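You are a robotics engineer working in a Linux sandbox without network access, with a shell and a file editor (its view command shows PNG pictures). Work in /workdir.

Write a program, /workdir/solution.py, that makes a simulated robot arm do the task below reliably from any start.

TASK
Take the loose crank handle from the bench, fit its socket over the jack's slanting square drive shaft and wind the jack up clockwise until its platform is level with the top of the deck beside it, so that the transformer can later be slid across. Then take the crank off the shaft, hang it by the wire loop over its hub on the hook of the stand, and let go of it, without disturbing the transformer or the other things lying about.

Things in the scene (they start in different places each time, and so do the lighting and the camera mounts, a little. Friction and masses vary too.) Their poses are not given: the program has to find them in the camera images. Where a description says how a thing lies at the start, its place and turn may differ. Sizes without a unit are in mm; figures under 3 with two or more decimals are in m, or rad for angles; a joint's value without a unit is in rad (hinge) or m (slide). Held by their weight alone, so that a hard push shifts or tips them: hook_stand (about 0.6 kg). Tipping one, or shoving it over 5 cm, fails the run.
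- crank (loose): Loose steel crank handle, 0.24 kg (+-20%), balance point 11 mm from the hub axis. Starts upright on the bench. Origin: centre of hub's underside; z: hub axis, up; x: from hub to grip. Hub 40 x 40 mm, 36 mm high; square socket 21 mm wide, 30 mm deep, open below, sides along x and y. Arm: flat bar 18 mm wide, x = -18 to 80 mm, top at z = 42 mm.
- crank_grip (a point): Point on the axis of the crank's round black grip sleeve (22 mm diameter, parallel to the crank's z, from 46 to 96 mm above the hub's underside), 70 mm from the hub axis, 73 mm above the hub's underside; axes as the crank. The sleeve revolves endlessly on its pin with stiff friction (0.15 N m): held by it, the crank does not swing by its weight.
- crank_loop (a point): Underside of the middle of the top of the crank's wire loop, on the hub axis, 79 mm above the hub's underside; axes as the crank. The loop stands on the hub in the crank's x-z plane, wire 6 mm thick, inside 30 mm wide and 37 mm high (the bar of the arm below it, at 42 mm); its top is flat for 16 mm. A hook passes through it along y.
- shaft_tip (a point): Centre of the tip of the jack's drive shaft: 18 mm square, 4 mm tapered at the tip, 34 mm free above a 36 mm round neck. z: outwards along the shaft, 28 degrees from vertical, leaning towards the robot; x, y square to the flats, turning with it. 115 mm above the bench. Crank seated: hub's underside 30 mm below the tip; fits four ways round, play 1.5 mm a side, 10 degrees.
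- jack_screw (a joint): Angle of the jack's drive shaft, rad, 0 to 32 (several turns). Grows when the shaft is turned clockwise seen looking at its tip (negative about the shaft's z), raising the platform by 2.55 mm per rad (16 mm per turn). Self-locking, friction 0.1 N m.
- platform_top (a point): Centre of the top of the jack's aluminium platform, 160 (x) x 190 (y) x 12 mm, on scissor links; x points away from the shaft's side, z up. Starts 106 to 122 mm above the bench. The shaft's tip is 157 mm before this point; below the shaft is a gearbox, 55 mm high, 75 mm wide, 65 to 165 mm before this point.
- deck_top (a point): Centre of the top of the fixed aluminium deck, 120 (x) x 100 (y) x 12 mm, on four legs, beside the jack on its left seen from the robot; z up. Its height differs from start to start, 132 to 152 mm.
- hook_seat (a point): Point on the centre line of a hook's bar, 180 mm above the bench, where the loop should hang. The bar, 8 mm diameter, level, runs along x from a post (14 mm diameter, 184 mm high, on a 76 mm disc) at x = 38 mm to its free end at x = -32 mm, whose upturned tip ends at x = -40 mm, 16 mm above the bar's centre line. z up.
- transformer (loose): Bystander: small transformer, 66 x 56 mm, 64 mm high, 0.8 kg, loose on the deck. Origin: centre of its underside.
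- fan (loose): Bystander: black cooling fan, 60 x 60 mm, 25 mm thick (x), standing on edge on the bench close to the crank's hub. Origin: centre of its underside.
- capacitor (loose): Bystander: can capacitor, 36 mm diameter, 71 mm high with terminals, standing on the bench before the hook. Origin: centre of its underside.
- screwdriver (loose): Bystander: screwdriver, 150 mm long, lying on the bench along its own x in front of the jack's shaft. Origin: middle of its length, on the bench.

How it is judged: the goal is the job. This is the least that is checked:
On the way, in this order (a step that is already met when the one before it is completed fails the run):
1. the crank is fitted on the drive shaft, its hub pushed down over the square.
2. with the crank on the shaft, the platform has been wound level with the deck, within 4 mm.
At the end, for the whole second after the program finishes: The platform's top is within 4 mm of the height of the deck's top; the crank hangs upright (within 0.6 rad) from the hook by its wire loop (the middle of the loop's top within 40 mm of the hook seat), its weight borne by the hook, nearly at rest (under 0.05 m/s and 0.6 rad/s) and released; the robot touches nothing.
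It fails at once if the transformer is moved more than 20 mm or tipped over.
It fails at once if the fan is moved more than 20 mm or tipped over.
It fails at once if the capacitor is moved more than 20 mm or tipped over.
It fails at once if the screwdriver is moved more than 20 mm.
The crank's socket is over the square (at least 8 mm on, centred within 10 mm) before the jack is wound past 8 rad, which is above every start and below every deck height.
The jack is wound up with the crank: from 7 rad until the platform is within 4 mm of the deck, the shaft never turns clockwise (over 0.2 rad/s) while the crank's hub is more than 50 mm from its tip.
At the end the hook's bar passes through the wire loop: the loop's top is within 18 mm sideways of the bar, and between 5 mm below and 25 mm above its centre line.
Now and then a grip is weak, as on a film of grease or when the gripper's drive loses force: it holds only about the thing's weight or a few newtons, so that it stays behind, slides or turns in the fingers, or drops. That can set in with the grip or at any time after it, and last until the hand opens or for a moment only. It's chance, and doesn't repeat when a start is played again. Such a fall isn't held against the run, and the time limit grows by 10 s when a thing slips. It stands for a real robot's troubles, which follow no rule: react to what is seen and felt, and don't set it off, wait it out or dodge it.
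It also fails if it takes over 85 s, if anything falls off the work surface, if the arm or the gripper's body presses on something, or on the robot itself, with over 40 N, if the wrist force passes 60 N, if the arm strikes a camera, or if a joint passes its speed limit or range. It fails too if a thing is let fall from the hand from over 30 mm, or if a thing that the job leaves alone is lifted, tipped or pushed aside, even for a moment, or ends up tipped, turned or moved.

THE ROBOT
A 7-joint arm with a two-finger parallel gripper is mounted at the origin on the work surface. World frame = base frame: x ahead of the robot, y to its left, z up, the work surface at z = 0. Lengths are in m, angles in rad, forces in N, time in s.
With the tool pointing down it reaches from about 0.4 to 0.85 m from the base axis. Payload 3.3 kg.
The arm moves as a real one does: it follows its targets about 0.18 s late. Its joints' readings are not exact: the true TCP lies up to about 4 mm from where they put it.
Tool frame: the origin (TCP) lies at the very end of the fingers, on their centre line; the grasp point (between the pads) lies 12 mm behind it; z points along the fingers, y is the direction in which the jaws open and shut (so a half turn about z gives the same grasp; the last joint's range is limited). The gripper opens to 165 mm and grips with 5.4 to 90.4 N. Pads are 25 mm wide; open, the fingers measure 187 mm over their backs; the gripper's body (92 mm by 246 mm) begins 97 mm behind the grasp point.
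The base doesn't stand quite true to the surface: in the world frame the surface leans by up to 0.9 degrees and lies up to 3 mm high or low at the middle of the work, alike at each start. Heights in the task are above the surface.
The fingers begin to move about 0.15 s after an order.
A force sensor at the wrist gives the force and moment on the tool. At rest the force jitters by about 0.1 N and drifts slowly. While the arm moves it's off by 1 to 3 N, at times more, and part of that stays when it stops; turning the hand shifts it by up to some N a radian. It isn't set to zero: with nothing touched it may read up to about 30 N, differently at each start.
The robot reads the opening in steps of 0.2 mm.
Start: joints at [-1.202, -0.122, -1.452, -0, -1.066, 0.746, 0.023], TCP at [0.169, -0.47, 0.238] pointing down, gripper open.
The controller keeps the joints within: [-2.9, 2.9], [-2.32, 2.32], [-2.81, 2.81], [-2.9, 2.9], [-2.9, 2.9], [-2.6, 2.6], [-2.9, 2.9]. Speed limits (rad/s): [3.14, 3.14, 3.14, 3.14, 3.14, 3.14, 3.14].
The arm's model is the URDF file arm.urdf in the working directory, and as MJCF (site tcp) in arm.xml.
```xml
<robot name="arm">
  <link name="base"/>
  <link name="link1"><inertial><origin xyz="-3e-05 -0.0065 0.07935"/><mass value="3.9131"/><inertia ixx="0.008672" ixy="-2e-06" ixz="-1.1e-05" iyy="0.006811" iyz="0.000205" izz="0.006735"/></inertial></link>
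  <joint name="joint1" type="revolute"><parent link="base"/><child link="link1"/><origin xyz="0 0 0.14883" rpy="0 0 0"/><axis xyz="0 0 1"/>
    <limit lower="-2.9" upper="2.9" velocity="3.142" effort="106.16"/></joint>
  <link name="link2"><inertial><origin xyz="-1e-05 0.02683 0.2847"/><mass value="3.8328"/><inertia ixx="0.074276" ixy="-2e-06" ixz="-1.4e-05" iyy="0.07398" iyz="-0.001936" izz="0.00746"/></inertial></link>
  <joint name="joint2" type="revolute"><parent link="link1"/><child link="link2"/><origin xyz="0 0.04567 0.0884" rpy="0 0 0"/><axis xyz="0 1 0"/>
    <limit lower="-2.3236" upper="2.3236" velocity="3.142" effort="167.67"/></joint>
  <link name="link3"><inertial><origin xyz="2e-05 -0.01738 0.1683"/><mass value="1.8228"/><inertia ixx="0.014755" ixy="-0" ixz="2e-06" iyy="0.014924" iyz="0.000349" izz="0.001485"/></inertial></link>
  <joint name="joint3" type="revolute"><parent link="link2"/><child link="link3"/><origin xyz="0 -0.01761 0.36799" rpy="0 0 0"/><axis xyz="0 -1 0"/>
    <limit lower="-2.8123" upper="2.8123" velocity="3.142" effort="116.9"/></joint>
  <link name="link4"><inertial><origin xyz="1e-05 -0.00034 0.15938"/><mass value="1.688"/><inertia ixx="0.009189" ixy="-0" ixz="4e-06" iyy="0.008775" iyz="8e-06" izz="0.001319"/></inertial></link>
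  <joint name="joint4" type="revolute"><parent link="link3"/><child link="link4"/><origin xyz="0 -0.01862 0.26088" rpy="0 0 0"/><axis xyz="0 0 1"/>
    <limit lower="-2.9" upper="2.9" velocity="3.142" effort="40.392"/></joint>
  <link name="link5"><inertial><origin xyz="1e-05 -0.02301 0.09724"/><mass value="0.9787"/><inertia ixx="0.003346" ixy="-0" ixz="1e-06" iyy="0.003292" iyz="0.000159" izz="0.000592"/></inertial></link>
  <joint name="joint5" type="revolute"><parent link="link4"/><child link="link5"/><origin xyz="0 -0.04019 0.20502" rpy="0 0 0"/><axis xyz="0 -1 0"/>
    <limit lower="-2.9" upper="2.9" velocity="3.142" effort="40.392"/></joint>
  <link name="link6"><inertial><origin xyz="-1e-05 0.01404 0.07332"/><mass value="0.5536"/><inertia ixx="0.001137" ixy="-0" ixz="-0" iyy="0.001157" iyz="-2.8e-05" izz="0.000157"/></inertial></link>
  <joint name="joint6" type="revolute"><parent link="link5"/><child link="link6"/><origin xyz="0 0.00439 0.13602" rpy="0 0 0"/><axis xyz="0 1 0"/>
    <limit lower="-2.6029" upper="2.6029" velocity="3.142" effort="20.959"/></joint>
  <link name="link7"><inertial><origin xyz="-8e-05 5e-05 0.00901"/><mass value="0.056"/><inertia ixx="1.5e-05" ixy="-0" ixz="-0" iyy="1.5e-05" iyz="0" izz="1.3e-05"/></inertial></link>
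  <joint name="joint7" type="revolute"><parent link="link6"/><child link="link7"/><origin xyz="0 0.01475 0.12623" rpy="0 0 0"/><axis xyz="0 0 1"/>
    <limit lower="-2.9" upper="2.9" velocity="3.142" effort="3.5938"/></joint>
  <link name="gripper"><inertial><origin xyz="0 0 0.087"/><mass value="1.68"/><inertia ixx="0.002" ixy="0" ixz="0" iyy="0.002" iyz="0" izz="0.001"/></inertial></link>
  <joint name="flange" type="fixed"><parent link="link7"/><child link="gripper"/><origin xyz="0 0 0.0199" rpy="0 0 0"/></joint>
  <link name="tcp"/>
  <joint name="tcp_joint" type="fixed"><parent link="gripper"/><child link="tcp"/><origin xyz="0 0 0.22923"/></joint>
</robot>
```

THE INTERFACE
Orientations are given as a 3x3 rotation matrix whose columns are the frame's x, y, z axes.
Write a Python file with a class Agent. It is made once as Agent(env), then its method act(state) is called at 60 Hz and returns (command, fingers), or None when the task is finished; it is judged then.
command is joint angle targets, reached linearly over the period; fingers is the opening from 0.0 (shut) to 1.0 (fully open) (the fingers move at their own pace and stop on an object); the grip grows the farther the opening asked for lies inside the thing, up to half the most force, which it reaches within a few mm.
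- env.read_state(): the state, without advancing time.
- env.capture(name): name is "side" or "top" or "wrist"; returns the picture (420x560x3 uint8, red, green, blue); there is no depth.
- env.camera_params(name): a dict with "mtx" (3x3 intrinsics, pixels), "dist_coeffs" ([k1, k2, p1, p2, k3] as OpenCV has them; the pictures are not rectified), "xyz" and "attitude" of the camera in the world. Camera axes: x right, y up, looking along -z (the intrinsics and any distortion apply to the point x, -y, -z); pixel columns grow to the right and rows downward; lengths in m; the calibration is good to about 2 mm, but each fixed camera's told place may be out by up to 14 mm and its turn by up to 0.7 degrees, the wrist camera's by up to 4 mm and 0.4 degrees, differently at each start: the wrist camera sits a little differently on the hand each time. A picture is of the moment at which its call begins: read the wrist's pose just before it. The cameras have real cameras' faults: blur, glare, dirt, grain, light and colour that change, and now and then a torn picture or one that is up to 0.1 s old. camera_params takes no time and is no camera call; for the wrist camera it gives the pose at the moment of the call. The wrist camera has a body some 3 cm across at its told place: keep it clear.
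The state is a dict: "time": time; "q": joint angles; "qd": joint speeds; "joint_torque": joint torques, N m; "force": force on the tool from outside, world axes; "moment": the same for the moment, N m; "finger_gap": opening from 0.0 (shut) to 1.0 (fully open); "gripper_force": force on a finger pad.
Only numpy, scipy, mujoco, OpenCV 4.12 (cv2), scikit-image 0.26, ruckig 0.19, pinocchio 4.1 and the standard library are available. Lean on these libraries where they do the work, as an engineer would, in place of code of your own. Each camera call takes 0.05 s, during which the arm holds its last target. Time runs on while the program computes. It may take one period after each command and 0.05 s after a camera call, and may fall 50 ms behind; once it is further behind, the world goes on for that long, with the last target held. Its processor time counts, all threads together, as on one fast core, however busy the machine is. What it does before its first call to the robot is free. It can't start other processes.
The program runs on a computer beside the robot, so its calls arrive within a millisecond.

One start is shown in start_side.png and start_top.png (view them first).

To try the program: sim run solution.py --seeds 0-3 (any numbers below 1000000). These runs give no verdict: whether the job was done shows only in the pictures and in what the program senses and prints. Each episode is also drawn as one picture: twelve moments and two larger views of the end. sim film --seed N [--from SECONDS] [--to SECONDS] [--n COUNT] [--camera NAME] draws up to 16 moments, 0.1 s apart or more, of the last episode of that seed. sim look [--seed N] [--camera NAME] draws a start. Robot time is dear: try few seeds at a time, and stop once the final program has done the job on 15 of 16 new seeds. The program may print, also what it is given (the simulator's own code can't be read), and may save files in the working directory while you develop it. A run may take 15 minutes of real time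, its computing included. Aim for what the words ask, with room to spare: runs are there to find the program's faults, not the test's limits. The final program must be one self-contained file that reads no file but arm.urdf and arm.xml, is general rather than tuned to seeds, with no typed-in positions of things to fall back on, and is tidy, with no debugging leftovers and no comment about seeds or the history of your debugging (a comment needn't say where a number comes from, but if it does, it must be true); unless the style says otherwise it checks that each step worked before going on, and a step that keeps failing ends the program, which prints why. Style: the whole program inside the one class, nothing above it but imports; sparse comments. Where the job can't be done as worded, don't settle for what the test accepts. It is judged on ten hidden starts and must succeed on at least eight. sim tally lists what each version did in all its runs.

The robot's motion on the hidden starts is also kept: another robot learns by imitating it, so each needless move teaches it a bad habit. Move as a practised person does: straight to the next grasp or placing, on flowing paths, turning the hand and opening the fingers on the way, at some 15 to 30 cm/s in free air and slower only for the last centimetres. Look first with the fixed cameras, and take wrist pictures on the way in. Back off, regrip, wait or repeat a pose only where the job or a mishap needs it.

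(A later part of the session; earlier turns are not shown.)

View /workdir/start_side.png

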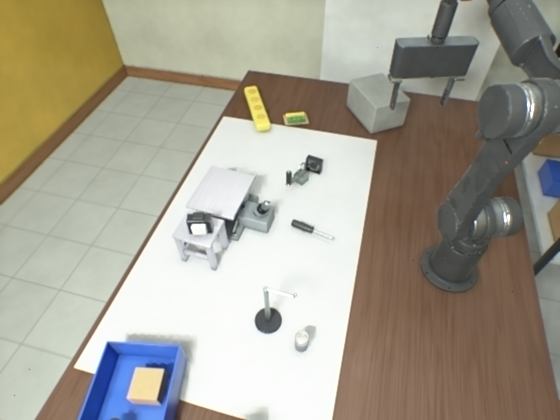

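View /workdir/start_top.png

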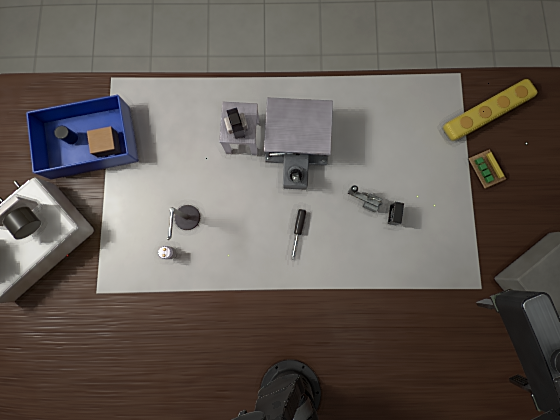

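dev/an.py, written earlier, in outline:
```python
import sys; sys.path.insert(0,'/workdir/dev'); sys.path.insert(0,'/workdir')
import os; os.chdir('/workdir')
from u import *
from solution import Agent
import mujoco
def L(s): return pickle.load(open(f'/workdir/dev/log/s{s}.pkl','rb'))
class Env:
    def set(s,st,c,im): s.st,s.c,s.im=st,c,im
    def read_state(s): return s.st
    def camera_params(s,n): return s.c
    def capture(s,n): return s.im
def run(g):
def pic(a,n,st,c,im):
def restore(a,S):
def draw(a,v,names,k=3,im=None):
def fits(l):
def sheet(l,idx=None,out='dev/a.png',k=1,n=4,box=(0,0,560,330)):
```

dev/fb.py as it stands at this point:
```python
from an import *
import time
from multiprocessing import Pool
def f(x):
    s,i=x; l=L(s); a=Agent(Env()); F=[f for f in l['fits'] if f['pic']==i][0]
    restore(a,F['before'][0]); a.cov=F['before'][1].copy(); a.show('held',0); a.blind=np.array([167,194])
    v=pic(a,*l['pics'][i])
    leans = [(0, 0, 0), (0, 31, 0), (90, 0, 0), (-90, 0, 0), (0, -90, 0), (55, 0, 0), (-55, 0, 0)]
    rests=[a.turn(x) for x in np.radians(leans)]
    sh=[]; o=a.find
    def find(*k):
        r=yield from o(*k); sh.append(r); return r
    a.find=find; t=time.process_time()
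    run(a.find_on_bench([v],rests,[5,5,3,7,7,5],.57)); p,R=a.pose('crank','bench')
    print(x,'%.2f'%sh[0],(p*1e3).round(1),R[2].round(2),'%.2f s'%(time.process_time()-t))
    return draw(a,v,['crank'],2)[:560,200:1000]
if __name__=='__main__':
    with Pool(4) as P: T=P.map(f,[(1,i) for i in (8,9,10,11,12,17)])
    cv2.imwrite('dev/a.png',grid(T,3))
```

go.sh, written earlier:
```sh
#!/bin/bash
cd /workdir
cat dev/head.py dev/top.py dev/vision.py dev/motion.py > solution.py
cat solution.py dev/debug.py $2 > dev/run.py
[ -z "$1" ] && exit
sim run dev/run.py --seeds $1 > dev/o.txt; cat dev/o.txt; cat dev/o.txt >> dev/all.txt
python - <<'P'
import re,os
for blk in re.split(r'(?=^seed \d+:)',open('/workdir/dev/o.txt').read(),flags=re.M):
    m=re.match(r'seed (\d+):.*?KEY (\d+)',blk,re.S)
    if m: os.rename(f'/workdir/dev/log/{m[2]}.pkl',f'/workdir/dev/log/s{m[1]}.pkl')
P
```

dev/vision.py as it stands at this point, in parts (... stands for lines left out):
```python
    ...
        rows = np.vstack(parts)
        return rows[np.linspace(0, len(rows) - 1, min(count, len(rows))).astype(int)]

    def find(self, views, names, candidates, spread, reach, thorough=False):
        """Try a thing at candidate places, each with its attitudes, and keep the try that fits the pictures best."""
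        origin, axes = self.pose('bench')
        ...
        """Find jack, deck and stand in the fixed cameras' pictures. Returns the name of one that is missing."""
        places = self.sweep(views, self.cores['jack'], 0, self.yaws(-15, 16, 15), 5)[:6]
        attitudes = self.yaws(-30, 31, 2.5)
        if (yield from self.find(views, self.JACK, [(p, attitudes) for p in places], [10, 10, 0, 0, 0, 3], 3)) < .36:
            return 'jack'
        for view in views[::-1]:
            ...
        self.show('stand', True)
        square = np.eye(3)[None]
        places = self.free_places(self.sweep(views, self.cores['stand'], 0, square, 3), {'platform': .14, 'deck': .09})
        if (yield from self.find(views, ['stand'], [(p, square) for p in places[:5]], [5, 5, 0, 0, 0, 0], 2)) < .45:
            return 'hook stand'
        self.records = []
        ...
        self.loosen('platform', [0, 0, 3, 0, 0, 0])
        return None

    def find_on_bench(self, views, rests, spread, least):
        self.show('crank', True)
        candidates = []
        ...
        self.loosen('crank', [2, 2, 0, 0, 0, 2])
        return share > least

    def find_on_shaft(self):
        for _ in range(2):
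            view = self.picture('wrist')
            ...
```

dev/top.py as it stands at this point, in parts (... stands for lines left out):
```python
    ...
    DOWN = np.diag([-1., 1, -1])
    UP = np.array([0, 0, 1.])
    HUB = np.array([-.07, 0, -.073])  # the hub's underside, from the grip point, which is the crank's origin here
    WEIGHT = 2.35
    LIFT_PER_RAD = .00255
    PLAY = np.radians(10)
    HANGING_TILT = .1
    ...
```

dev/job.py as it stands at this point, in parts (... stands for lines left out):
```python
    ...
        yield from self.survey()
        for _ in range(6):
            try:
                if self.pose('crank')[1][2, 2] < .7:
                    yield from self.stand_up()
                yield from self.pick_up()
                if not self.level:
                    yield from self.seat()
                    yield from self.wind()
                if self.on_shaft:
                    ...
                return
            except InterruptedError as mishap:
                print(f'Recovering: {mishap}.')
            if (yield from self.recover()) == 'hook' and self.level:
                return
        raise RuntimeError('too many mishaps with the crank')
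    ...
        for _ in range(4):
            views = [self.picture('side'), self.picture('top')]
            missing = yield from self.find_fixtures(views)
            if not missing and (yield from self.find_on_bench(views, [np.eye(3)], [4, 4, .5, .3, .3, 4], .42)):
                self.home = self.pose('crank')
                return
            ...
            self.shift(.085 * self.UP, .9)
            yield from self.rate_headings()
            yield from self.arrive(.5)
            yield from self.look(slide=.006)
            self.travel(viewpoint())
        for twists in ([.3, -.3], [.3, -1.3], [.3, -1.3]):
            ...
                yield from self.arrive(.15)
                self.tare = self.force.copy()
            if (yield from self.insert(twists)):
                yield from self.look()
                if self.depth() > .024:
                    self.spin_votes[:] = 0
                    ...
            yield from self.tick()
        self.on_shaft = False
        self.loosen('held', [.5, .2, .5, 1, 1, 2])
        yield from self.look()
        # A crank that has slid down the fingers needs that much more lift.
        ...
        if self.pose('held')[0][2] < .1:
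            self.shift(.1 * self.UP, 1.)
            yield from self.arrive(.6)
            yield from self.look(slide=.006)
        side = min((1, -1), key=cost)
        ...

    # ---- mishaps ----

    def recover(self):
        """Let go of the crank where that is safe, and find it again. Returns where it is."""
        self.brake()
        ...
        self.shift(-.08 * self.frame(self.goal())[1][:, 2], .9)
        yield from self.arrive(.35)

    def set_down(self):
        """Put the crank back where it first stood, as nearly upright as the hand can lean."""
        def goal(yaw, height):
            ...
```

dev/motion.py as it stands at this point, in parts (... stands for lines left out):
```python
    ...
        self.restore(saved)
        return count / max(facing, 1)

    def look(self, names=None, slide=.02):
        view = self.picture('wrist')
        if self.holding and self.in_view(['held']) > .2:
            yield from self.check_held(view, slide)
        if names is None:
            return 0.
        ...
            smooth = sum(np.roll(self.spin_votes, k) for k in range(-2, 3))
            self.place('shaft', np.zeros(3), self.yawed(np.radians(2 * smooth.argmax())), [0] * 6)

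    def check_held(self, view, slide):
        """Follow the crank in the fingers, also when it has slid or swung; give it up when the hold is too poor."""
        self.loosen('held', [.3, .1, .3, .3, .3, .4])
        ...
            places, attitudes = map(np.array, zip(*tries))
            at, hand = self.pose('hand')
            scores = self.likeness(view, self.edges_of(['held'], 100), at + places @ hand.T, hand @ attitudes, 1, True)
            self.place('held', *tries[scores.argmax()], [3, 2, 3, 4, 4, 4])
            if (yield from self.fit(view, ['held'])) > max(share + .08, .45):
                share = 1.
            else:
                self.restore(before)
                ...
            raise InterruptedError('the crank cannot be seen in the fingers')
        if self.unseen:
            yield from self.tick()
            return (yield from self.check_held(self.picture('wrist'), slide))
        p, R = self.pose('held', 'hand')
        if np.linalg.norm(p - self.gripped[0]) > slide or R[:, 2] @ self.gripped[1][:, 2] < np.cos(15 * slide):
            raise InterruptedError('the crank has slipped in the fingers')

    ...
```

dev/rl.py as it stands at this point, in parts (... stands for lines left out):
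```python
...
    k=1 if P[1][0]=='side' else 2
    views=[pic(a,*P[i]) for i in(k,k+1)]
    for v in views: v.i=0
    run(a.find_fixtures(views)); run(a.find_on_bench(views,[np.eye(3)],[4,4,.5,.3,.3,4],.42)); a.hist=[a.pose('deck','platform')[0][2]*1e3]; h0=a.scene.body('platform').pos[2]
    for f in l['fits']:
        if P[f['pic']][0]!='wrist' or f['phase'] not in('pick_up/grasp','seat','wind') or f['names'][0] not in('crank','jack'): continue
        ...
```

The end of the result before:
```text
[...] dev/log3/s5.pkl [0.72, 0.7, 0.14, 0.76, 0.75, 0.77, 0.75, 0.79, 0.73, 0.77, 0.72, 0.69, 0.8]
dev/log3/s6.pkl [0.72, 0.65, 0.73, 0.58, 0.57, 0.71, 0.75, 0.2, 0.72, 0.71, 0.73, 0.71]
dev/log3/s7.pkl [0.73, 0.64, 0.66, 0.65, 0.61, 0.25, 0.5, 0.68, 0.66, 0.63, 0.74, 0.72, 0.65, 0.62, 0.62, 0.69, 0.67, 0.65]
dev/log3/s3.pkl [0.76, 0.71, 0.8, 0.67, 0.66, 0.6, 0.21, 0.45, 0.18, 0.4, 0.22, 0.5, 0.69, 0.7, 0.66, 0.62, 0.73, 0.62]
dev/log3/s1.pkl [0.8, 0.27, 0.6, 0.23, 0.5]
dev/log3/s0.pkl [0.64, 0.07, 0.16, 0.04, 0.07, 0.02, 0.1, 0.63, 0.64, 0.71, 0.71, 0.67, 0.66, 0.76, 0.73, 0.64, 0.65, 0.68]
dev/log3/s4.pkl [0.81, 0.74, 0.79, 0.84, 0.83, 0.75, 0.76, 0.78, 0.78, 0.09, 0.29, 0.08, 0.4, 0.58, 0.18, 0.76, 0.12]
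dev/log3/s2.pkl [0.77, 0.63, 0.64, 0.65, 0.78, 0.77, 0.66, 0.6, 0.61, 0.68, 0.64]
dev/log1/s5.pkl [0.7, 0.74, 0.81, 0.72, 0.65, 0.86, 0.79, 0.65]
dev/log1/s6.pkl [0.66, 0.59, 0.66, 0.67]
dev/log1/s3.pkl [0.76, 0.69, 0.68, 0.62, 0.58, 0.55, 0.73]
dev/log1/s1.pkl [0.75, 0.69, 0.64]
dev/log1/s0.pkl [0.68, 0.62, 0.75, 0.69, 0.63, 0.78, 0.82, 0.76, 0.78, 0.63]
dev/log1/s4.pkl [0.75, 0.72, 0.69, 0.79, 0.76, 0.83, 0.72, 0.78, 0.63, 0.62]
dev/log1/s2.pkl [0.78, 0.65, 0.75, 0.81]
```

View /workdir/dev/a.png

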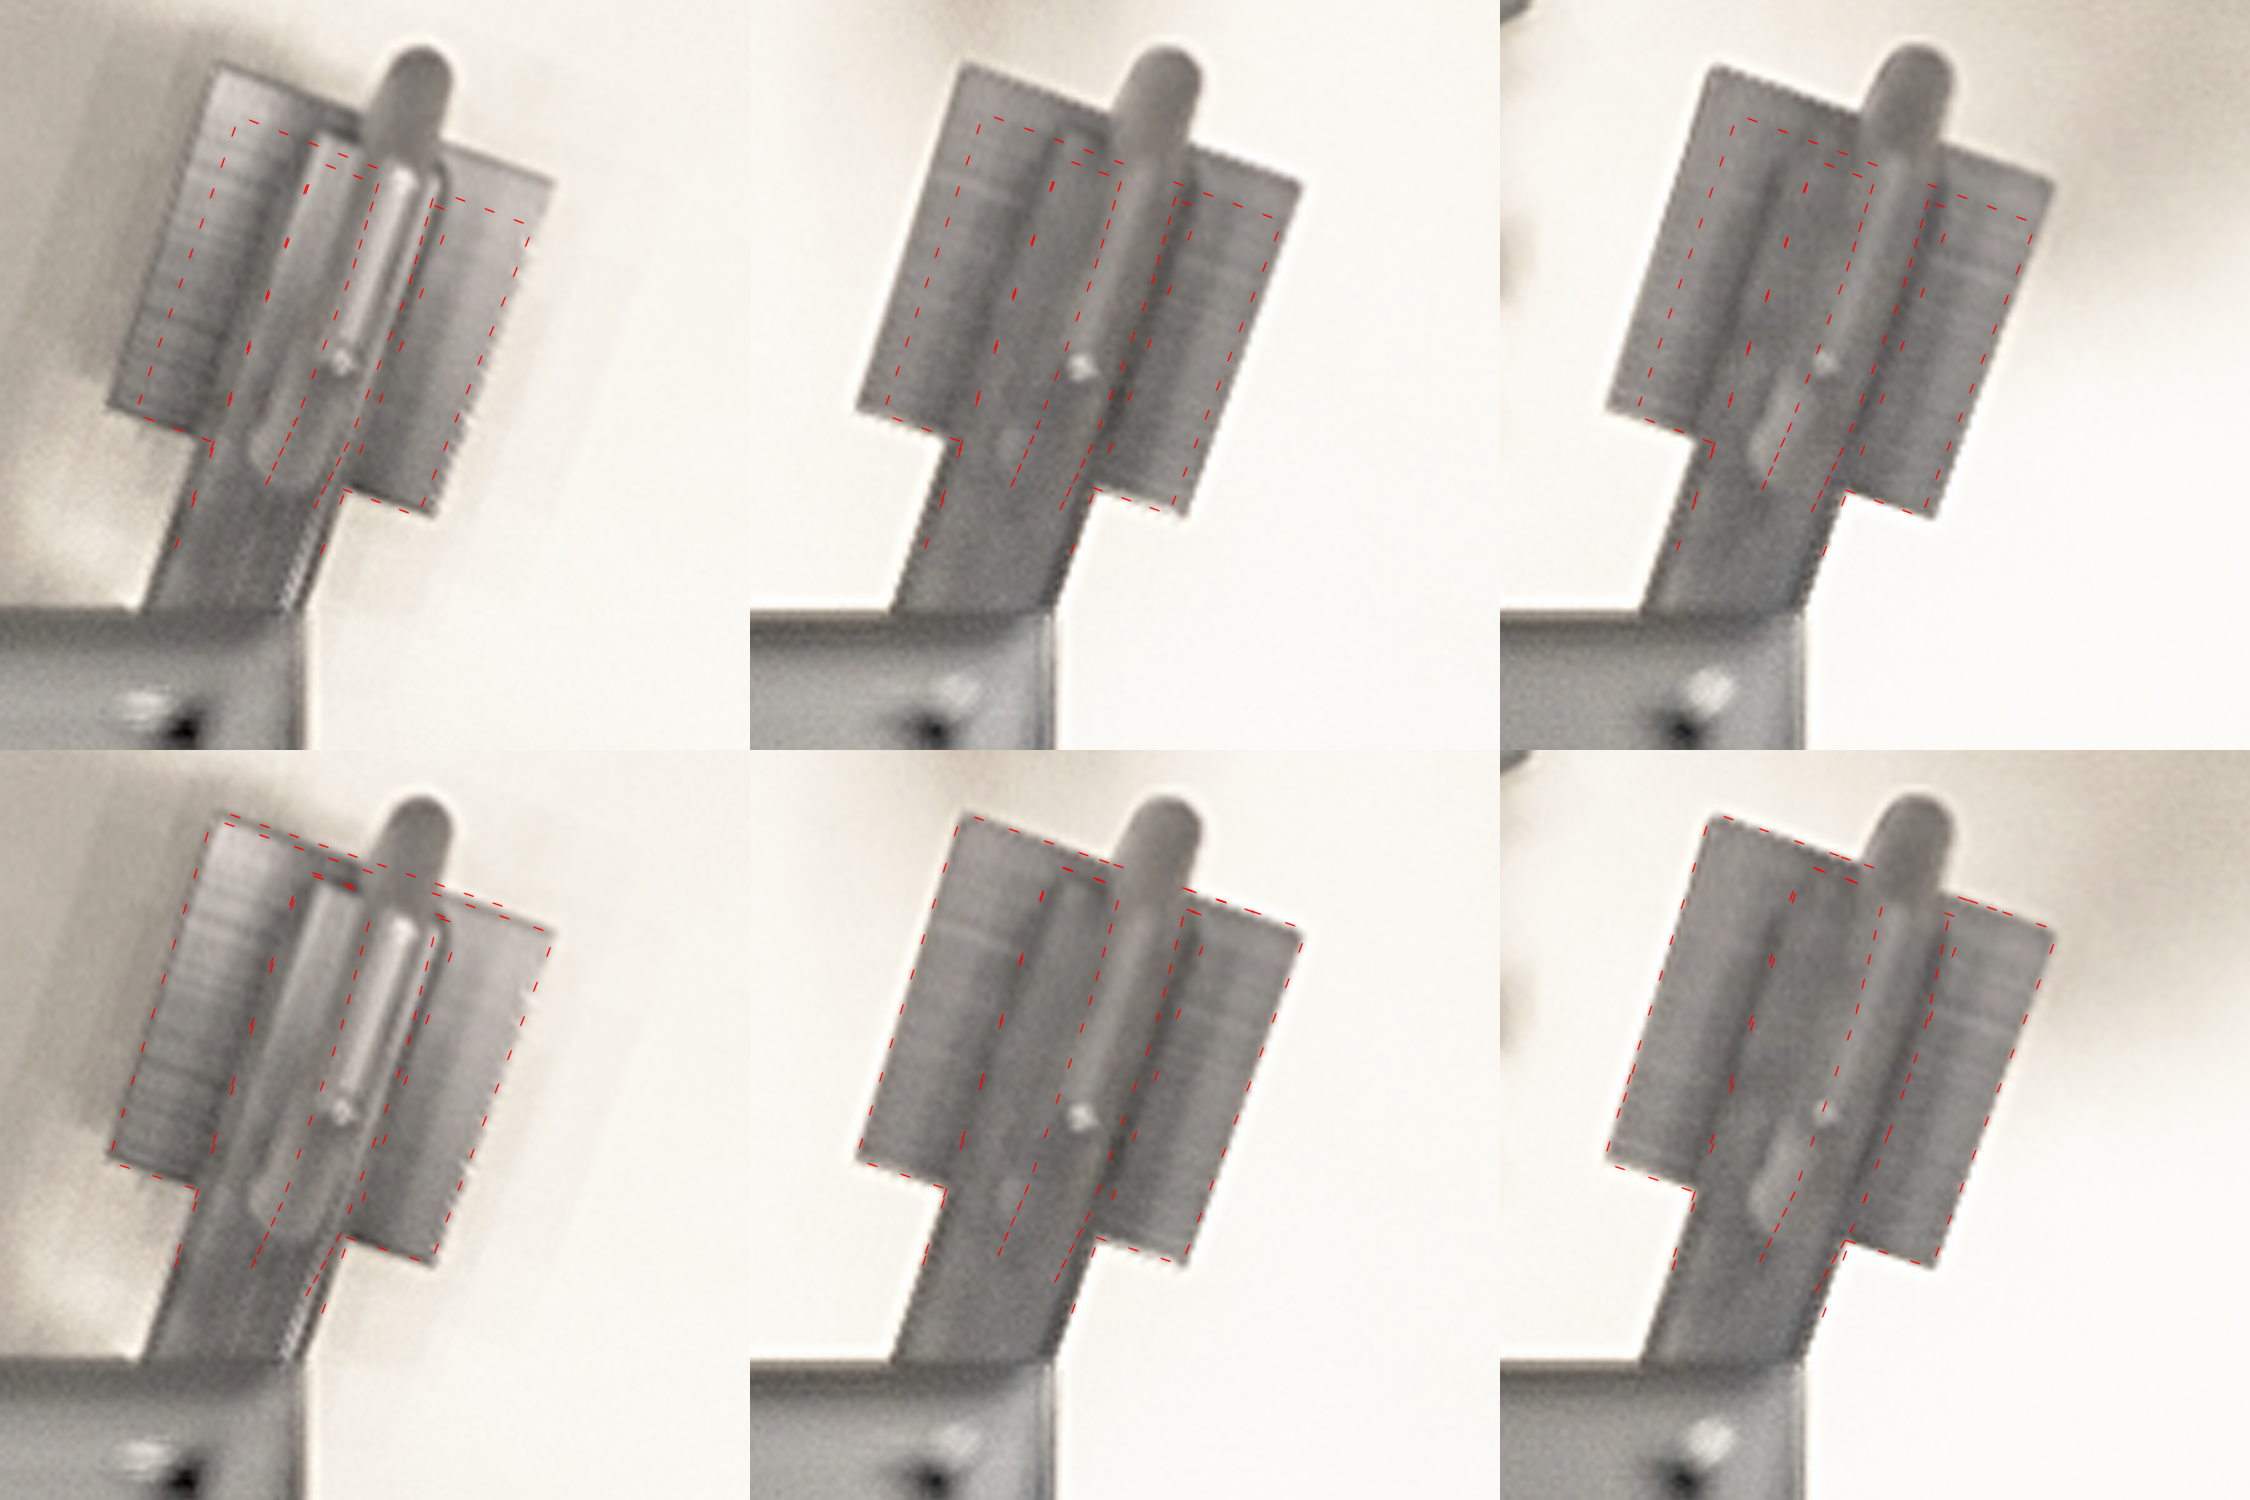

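```bash
cd /workdir/dev && python - <<'E'
def sub(f,*pairs):
    s=open(f).read()
    for a,b in pairs:
        if isinstance(a,tuple): a=s[s.index(a[0]):s.index(a[1])]
        assert a in s,a
        s=s.replace(a,b)
    open(f,'w').write(s)
sub('vision.py',
(("    def find(self","    def erase"),'''    def find(self, views, names, candidates, spreads, reach):
        """Try a thing at candidate places, each with its attitudes, and keep the try that fits the pictures best."""
        origin, axes = self.pose('bench')
        rows, ranked = self.edges_of(names, 130), []
        for p, attitudes in candidates:
            scores = sum(self.likeness(view, rows, origin + axes @ p, axes @ attitudes, reach) for view in views)
            ranked.append((scores.max(), p, attitudes[scores.argmax()]))
        ranked.sort(key=lambda r: -r[0])
        before, cov, tries = self.snapshot(), self.cov, []
        for score, p, R in ranked[:2 + 2 * len(spreads)]:
            if tries and score < .7 * ranked[0][0]:
                break
            for k, spread in enumerate(spreads):
                if k:
                    p, R = self.at_rest(*self.pose('crank', 'bench'))
                self.restore(before)
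                self.cov = cov.copy()
                self.place(names[0], p, R, spread)
                share = 0.
                for view in views:
                    share += (yield from self.fit(view, names)) / len(views)
            tries.append((share, self.snapshot(), self.cov))
        share, best, self.cov = max(tries, key=lambda t: t[0], default=(0., before, cov))
        self.restore(best)
        return share

    def at_rest(self, p, R):
        """The crank put down on the bench, flat on one of its stable sides if it is nearly so."""
        up = R @ max((self.turn(rest)[2] for rest in self.RESTS), key=lambda side: side @ R[2])
        if up[2] > .98:
            R = self.turn(np.cross(up, self.UP)) @ R
        return np.r_[p[:2], -(self.edges['crank'][:, :3] @ R[2]).min()], R

'''),
("[10, 10, 0, 0, 0, 3], 3)","[[10, 10, 0, 0, 0, 3]], 3)"),
("[5, 5, 0, 0, 0, 0], 2)","[[5, 5, 0, 0, 0, 0]], 2)"),
(("    def find_on_bench","    def find_on_shaft"),'''    def find_on_bench(self, views, rests, spreads, least):
        self.show('crank', True)
        candidates = []
        for rest in map(self.turn, rests):
            height = self.at_rest(np.zeros(3), rest)[0][2]
            attitudes = self.yaws(-180, 180, 7.5) @ rest
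            outlines = attitudes[:1] if rest[2, 2] > .99 else attitudes[::3]
            places = self.sweep(views, self.cores['crank'], height, outlines, 3)
            places = self.free_places(places, {'platform': .12, 'deck': .07, 'jack': .05, 'stand': .04})
            candidates += [(p, attitudes) for p in places[:10 if len(rests) == 1 else 6]]
            yield
        share = yield from self.find(views, ['crank'], candidates, spreads, 1 if len(views) > 1 else 4)
        self.loosen('crank', [2, 2, 0, 0, 0, 2])
        return share > least

'''))
sub('top.py',("    WEIGHT = 2.35\n","""    RESTS = np.radians([(0, 0, 0), (0, 31, 0), (90, 0, 0), (-90, 0, 0), (0, -90, 0)])  # how the crank can lie
    PROPPED = np.radians([(60, 0, 0), (-60, 0, 0)])
    WEIGHT = 2.35
"""))
sub('job.py',
("[np.eye(3)], [4, 4, .5, .3, .3, 4], .42)","self.RESTS[:1], [[4, 4, .5, .3, .3, 4]], .42)"),
("""                if self.pose('crank')[1][2, 2] < .7:
                    yield from self.stand_up()
""","""                if self.pose('crank')[1][2, 2] < .7:
                    yield from self.stand_up()
                    yield from self.locate()
                    continue
"""),
("            if (yield from self.recover()) == 'hook' and self.level:","            yield from self.let_go()\n            if (yield from self.locate()) == 'hook' and self.level:"),
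("range(6):\n            try","range(7):\n            try"),
("self.look(slide=.006)","self.look()"),
(("    def recover(self)","    def set_down"),'''    def let_go(self):
        """Let go of the crank: on the shaft if it is there, else on the bench."""
        self.brake()
        self.move_hand_model(self.state)
        if self.holding and not self.on_shaft and self.gap() > .017:
            try:
                if np.linalg.norm(self.pose('held', 'neck')[0]) < .14:
                    self.shift(.04 * self.pose('neck')[1][:, 2], .7)
                    yield from self.arrive(.3)
                yield from self.set_down()
            except InterruptedError:
                self.brake()
        if self.holding:
            yield from self.release(0)
        self.fingers = self.OPEN_GAP / self.FULL_GAP
        yield from self.wait(.15)

    def locate(self):
        """Back away and look for the crank, first where it was let go. Returns what it rests on."""
        p, R = self.pose('crank')
        hub = p + R @ self.HUB
        self.shift(-.08 * self.frame(self.goal())[1][:, 2], .9)
        yield from self.arrive(.35)
        tip, axes = self.pose('neck')
        if np.linalg.norm(hub - tip) < .09:
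            hand = axes @ self.yawed(.35) @ self.DOWN
            self.travel(self.coordinates(tip + hand @ [.11, 0, -.16], hand))
            yield from self.arrive(0)
            if (yield from self.find_on_shaft()):
                return 'shaft'
        self.on_shaft = False
        hand = self.yawed(np.arctan2(hub[1], hub[0])) @ self.DOWN
        self.travel(self.coordinates(np.r_[hub[:2], .32] + .08 * hand[:, 0], hand))
        yield from self.arrive(0)
        if np.linalg.norm(hub - self.pose('hook')[0]) < .09 and (yield from self.hangs([1, -1])):
            return 'hook'
        spreads = [5, 5, 3, 7, 7, 5], [5, 5, 2, 5, 5, 3], [3, 3, 1.5, 2, 2, 3]
        for cameras, least in [(['wrist'], .54)] + [(['side', 'top'], .5)] * 2:
            if 'top' in cameras:
                self.travel(self.start + [0, 0, .06, 0, 0, 0])
                yield from self.arrive(0)
            views = [self.picture(camera) for camera in cameras]
            if (yield from self.find_on_bench(views, [*self.RESTS, *self.PROPPED], spreads, least)):
                return 'bench'
        raise RuntimeError('cannot find the crank after losing it')

    def stand_up(self):
        """Take a fallen crank by its sleeve, the hand leaning towards it as far as there is room, and right it."""
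        def grip(lean, roll, flip):
            p, R = self.pose('crank', 'bench')
            jaws = self.turn(roll * R[:, 2]) @ self.unit(np.cross(self.UP, R[:, 2]))
            fingers = self.turn(lean * jaws) @ self.unit(jaws[2] * jaws - self.UP)
            hand = np.c_[np.cross(flip * jaws, fingers), flip * jaws, fingers]
            room = p[2] - .004 - np.abs(hand[2, :2]) @ [.013, .03]
            return np.array([0, 0, -np.clip(room / -fingers[2], .003, .014)]), hand.T @ R

        def cost(way):
            c = self.goal_for(*self.pose('crank'), grip(*way))
            return .2 * abs(c[5] - self.goal()[5]) - 3 * way[0] + 4 * abs(way[1]) + self.awkwardness(c)

        ways = itertools.product(np.radians([45, 35, 25, 15, 0, -15]), np.radians([0, 14, -14]), (1, -1))
        way = min(ways, key=cost)
        yield from self.grasp(lambda: grip(*way))
        self.shift(.1 * self.UP, 1.)
        yield from self.arrive(.3)
        yield from self.set_down()

'''))
sub('motion.py',
("def look(self, names=None, slide=.02)","def look(self, names=None)"),
("self.check_held(view, slide)","self.check_held(view)"),
("def check_held(self, view, slide)","def check_held(self, view)"),
("self.check_held(self.picture('wrist'), slide)","self.check_held(self.picture('wrist'))"),
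("> slide or R[:, 2] @ self.gripped[1][:, 2] < np.cos(15 * slide)","> .02 or R[:, 2] @ self.gripped[1][:, 2] < np.cos(.3)"),
("""            self.place('held', *tries[scores.argmax()], [3, 2, 3, 4, 4, 4])
            if (yield from self.fit(view, ['held'])) > max(share + .08, .45):
""","""            self.place('held', *tries[scores.argmax()], [4, 2, 4, 4, 4, 5])
            yield from self.fit(view, ['held'])
            self.loosen('held', [2, 0, 3, 2, 2, 2])
            if (yield from self.fit(view, ['held'])) > max(share + .15, .48):
"""))
sub('rl.py',("[np.eye(3)],[4,4,.5,.3,.3,4],.42","a.RESTS[:1],[[4,4,.5,.3,.3,4]],.42"))
E
./go.sh; mkdir -p log4; cp log/s0.pkl log/s1.pkl log/s4.pkl log4/; cat > fb.py <<'E'
from an import *
import time,itertools
from multiprocessing import Pool
def f(x):
    d,s,i=x; l=pickle.load(open(f'dev/{d}/s{s}.pkl','rb')); a=Agent(Env())
    if i is None: i=len(l['pics'])-1
    F=[f for f in l['fits'] if f['pic']==i][0]
    restore(a,F['before'][0]); a.cov=F['before'][1].copy(); a.show('held',0); a.blind=np.array([167,194])
    v=pic(a,*l['pics'][i]); V=[v]
    if v.camera=='side': V.append(pic(a,*l['pics'][i+1]))
    sh=[]; o=a.find
    def find(*k):
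        r=yield from o(*k); sh.append(r); return r
    a.find=find; t=time.process_time()
    run(a.find_on_bench(V,[*a.RESTS,*a.PROPPED],([5, 5, 3, 7, 7, 5], [5, 5, 2, 5, 5, 3], [3, 3, 1.5, 2, 2, 3]),.57)); p,R=a.pose('crank','bench')
    t=time.process_time()-t; im=draw(a,v,['crank'],2)[:600,200:1000]
    a.q=np.array(a.state['q']); a.origin=a.coordinates(*a.fk(a.q)); out=''
    def grasp(g):
        c=a.goal_for(*a.pose('crank'),g()); raise KeyError((c.round(3),round(a.clearance(c,['palm']),3),round(a.clearance(c,['hand']),3),g()[0].round(3)))
    a.grasp=grasp
    try: run(a.stand_up() if R[2,2]<.7 else a.pick_up())
    except KeyError as e: out=e.args[0]
    print(x,'%.2f'%sh[0],(p*1e3).round(1),R[2].round(2),'%.2f s'%t,out)
    return im
if __name__=='__main__':
    with Pool(4) as P: T=P.map(f,[('log3',1,i) for i in (8,10,11,17)]+[('log4',0,11),('log4',0,17),('log4',0,26),('log4',1,None),('log4',4,31),('log4',4,33),('log4',4,43)])
    cv2.imwrite('dev/a.png',grid(T,3))
E
OPENBLAS_NUM_THREADS=1 python fb.py
```

View /workdir/dev/a.png

```text
('log3', 1, 17) 0.67 [ -0.7 -73.4  55. ] [ 0.05 -0.87  0.49] 1.46 s (array([ 0.546, -0.068,  0.036,  0.226,  0.151, -0.975]), 0.027, 0.012, array([ 0.   ,  0.   , -0.014]))
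('log4', 0, 26) 0.75 [-13.3 -79.   36.5] [-0.51 -0.01  0.86] 1.79 s (array([ 0.531, -0.087,  0.017, -0.391,  0.356, -2.305]), -0.014, 0.029, array([ 0.   ,  0.   , -0.018]))
('log3', 1, 8) 0.58 [ -6.7 -76.1  39.7] [-0.24 -0.84  0.48] 1.54 s (array([ 0.544, -0.077,  0.021,  0.005,  0.006, -1.027]), 0.017, 0.017, array([ 0.   ,  0.   , -0.014]))
('log4', 1, None) 0.51 [ -2.7 -72.   18. ] [-0.02 -1.    0.01] 1.46 s (array([ 0.549, -0.072,  0.009,  0.161, -0.184, -0.847]), 0.02, 0.014, array([ 0.   ,  0.   , -0.007]))
('log4', 4, 33) 0.60 [-225.   190.6   90.6] [1.   0.02 0.01] 1.01 s (array([ 0.332,  0.198,  0.08 ,  0.64 , -0.458,  0.943]), 0.05, 0.05, array([ 0.   ,  0.   , -0.014]))
('log3', 1, 11) 0.51 [ -1.5 -69.4  21.4] [-0.03 -1.   -0.03] 1.29 s (array([ 0.551, -0.074,  0.006, -0.194, -0.172, -0.846]), 0.011, 0.012, array([ 0.   ,  0.   , -0.014]))
('log4', 0, 11) 0.76 [  0.5 -71.3  22. ] [-0.04  1.    0.04] 1.29 s (array([ 0.555, -0.07 ,  0.005,  0.079, -0.248,  0.273]), 0.032, 0.05, array([ 0.   ,  0.   , -0.014]))
('log4', 4, 31) 0.34 [115.2  49.1  49.6] [ 0.   -0.92  0.4 ] 2.12 s (array([ 0.672,  0.04 ,  0.038, -0.645, -0.442,  2.168]), 0.008, -0.016, array([ 0.   ,  0.   , -0.014]))
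('log3', 1, 10) 0.57 [ -6.4 -74.4  19.4] [-0.04 -1.   -0.01] 1.39 s (array([ 0.546, -0.075,  0.009,  0.154, -0.192, -0.904]), 0.021, 0.017, array([ 0.   ,  0.   , -0.008]))
('log4', 0, 17) 0.61 [-27.8 -94.9  72.5] [ 0.   -0.02  1.  ] 1.76 s (array([ 0.522, -0.096,  0.049, -0.007, -0.011, -0.543]), 0.05, 0.05, array([ 0.   ,  0.   , -0.018]))
('log4', 4, 43) 0.70 [   1.4 -175.5   72.7] [ 0.01 -0.02  1.  ] 1.76 s (array([ 0.552, -0.175,  0.052,  0.006, -0.015, -0.271]), 0.05, 0.05, array([ 0.   ,  0.   , -0.018]))
```

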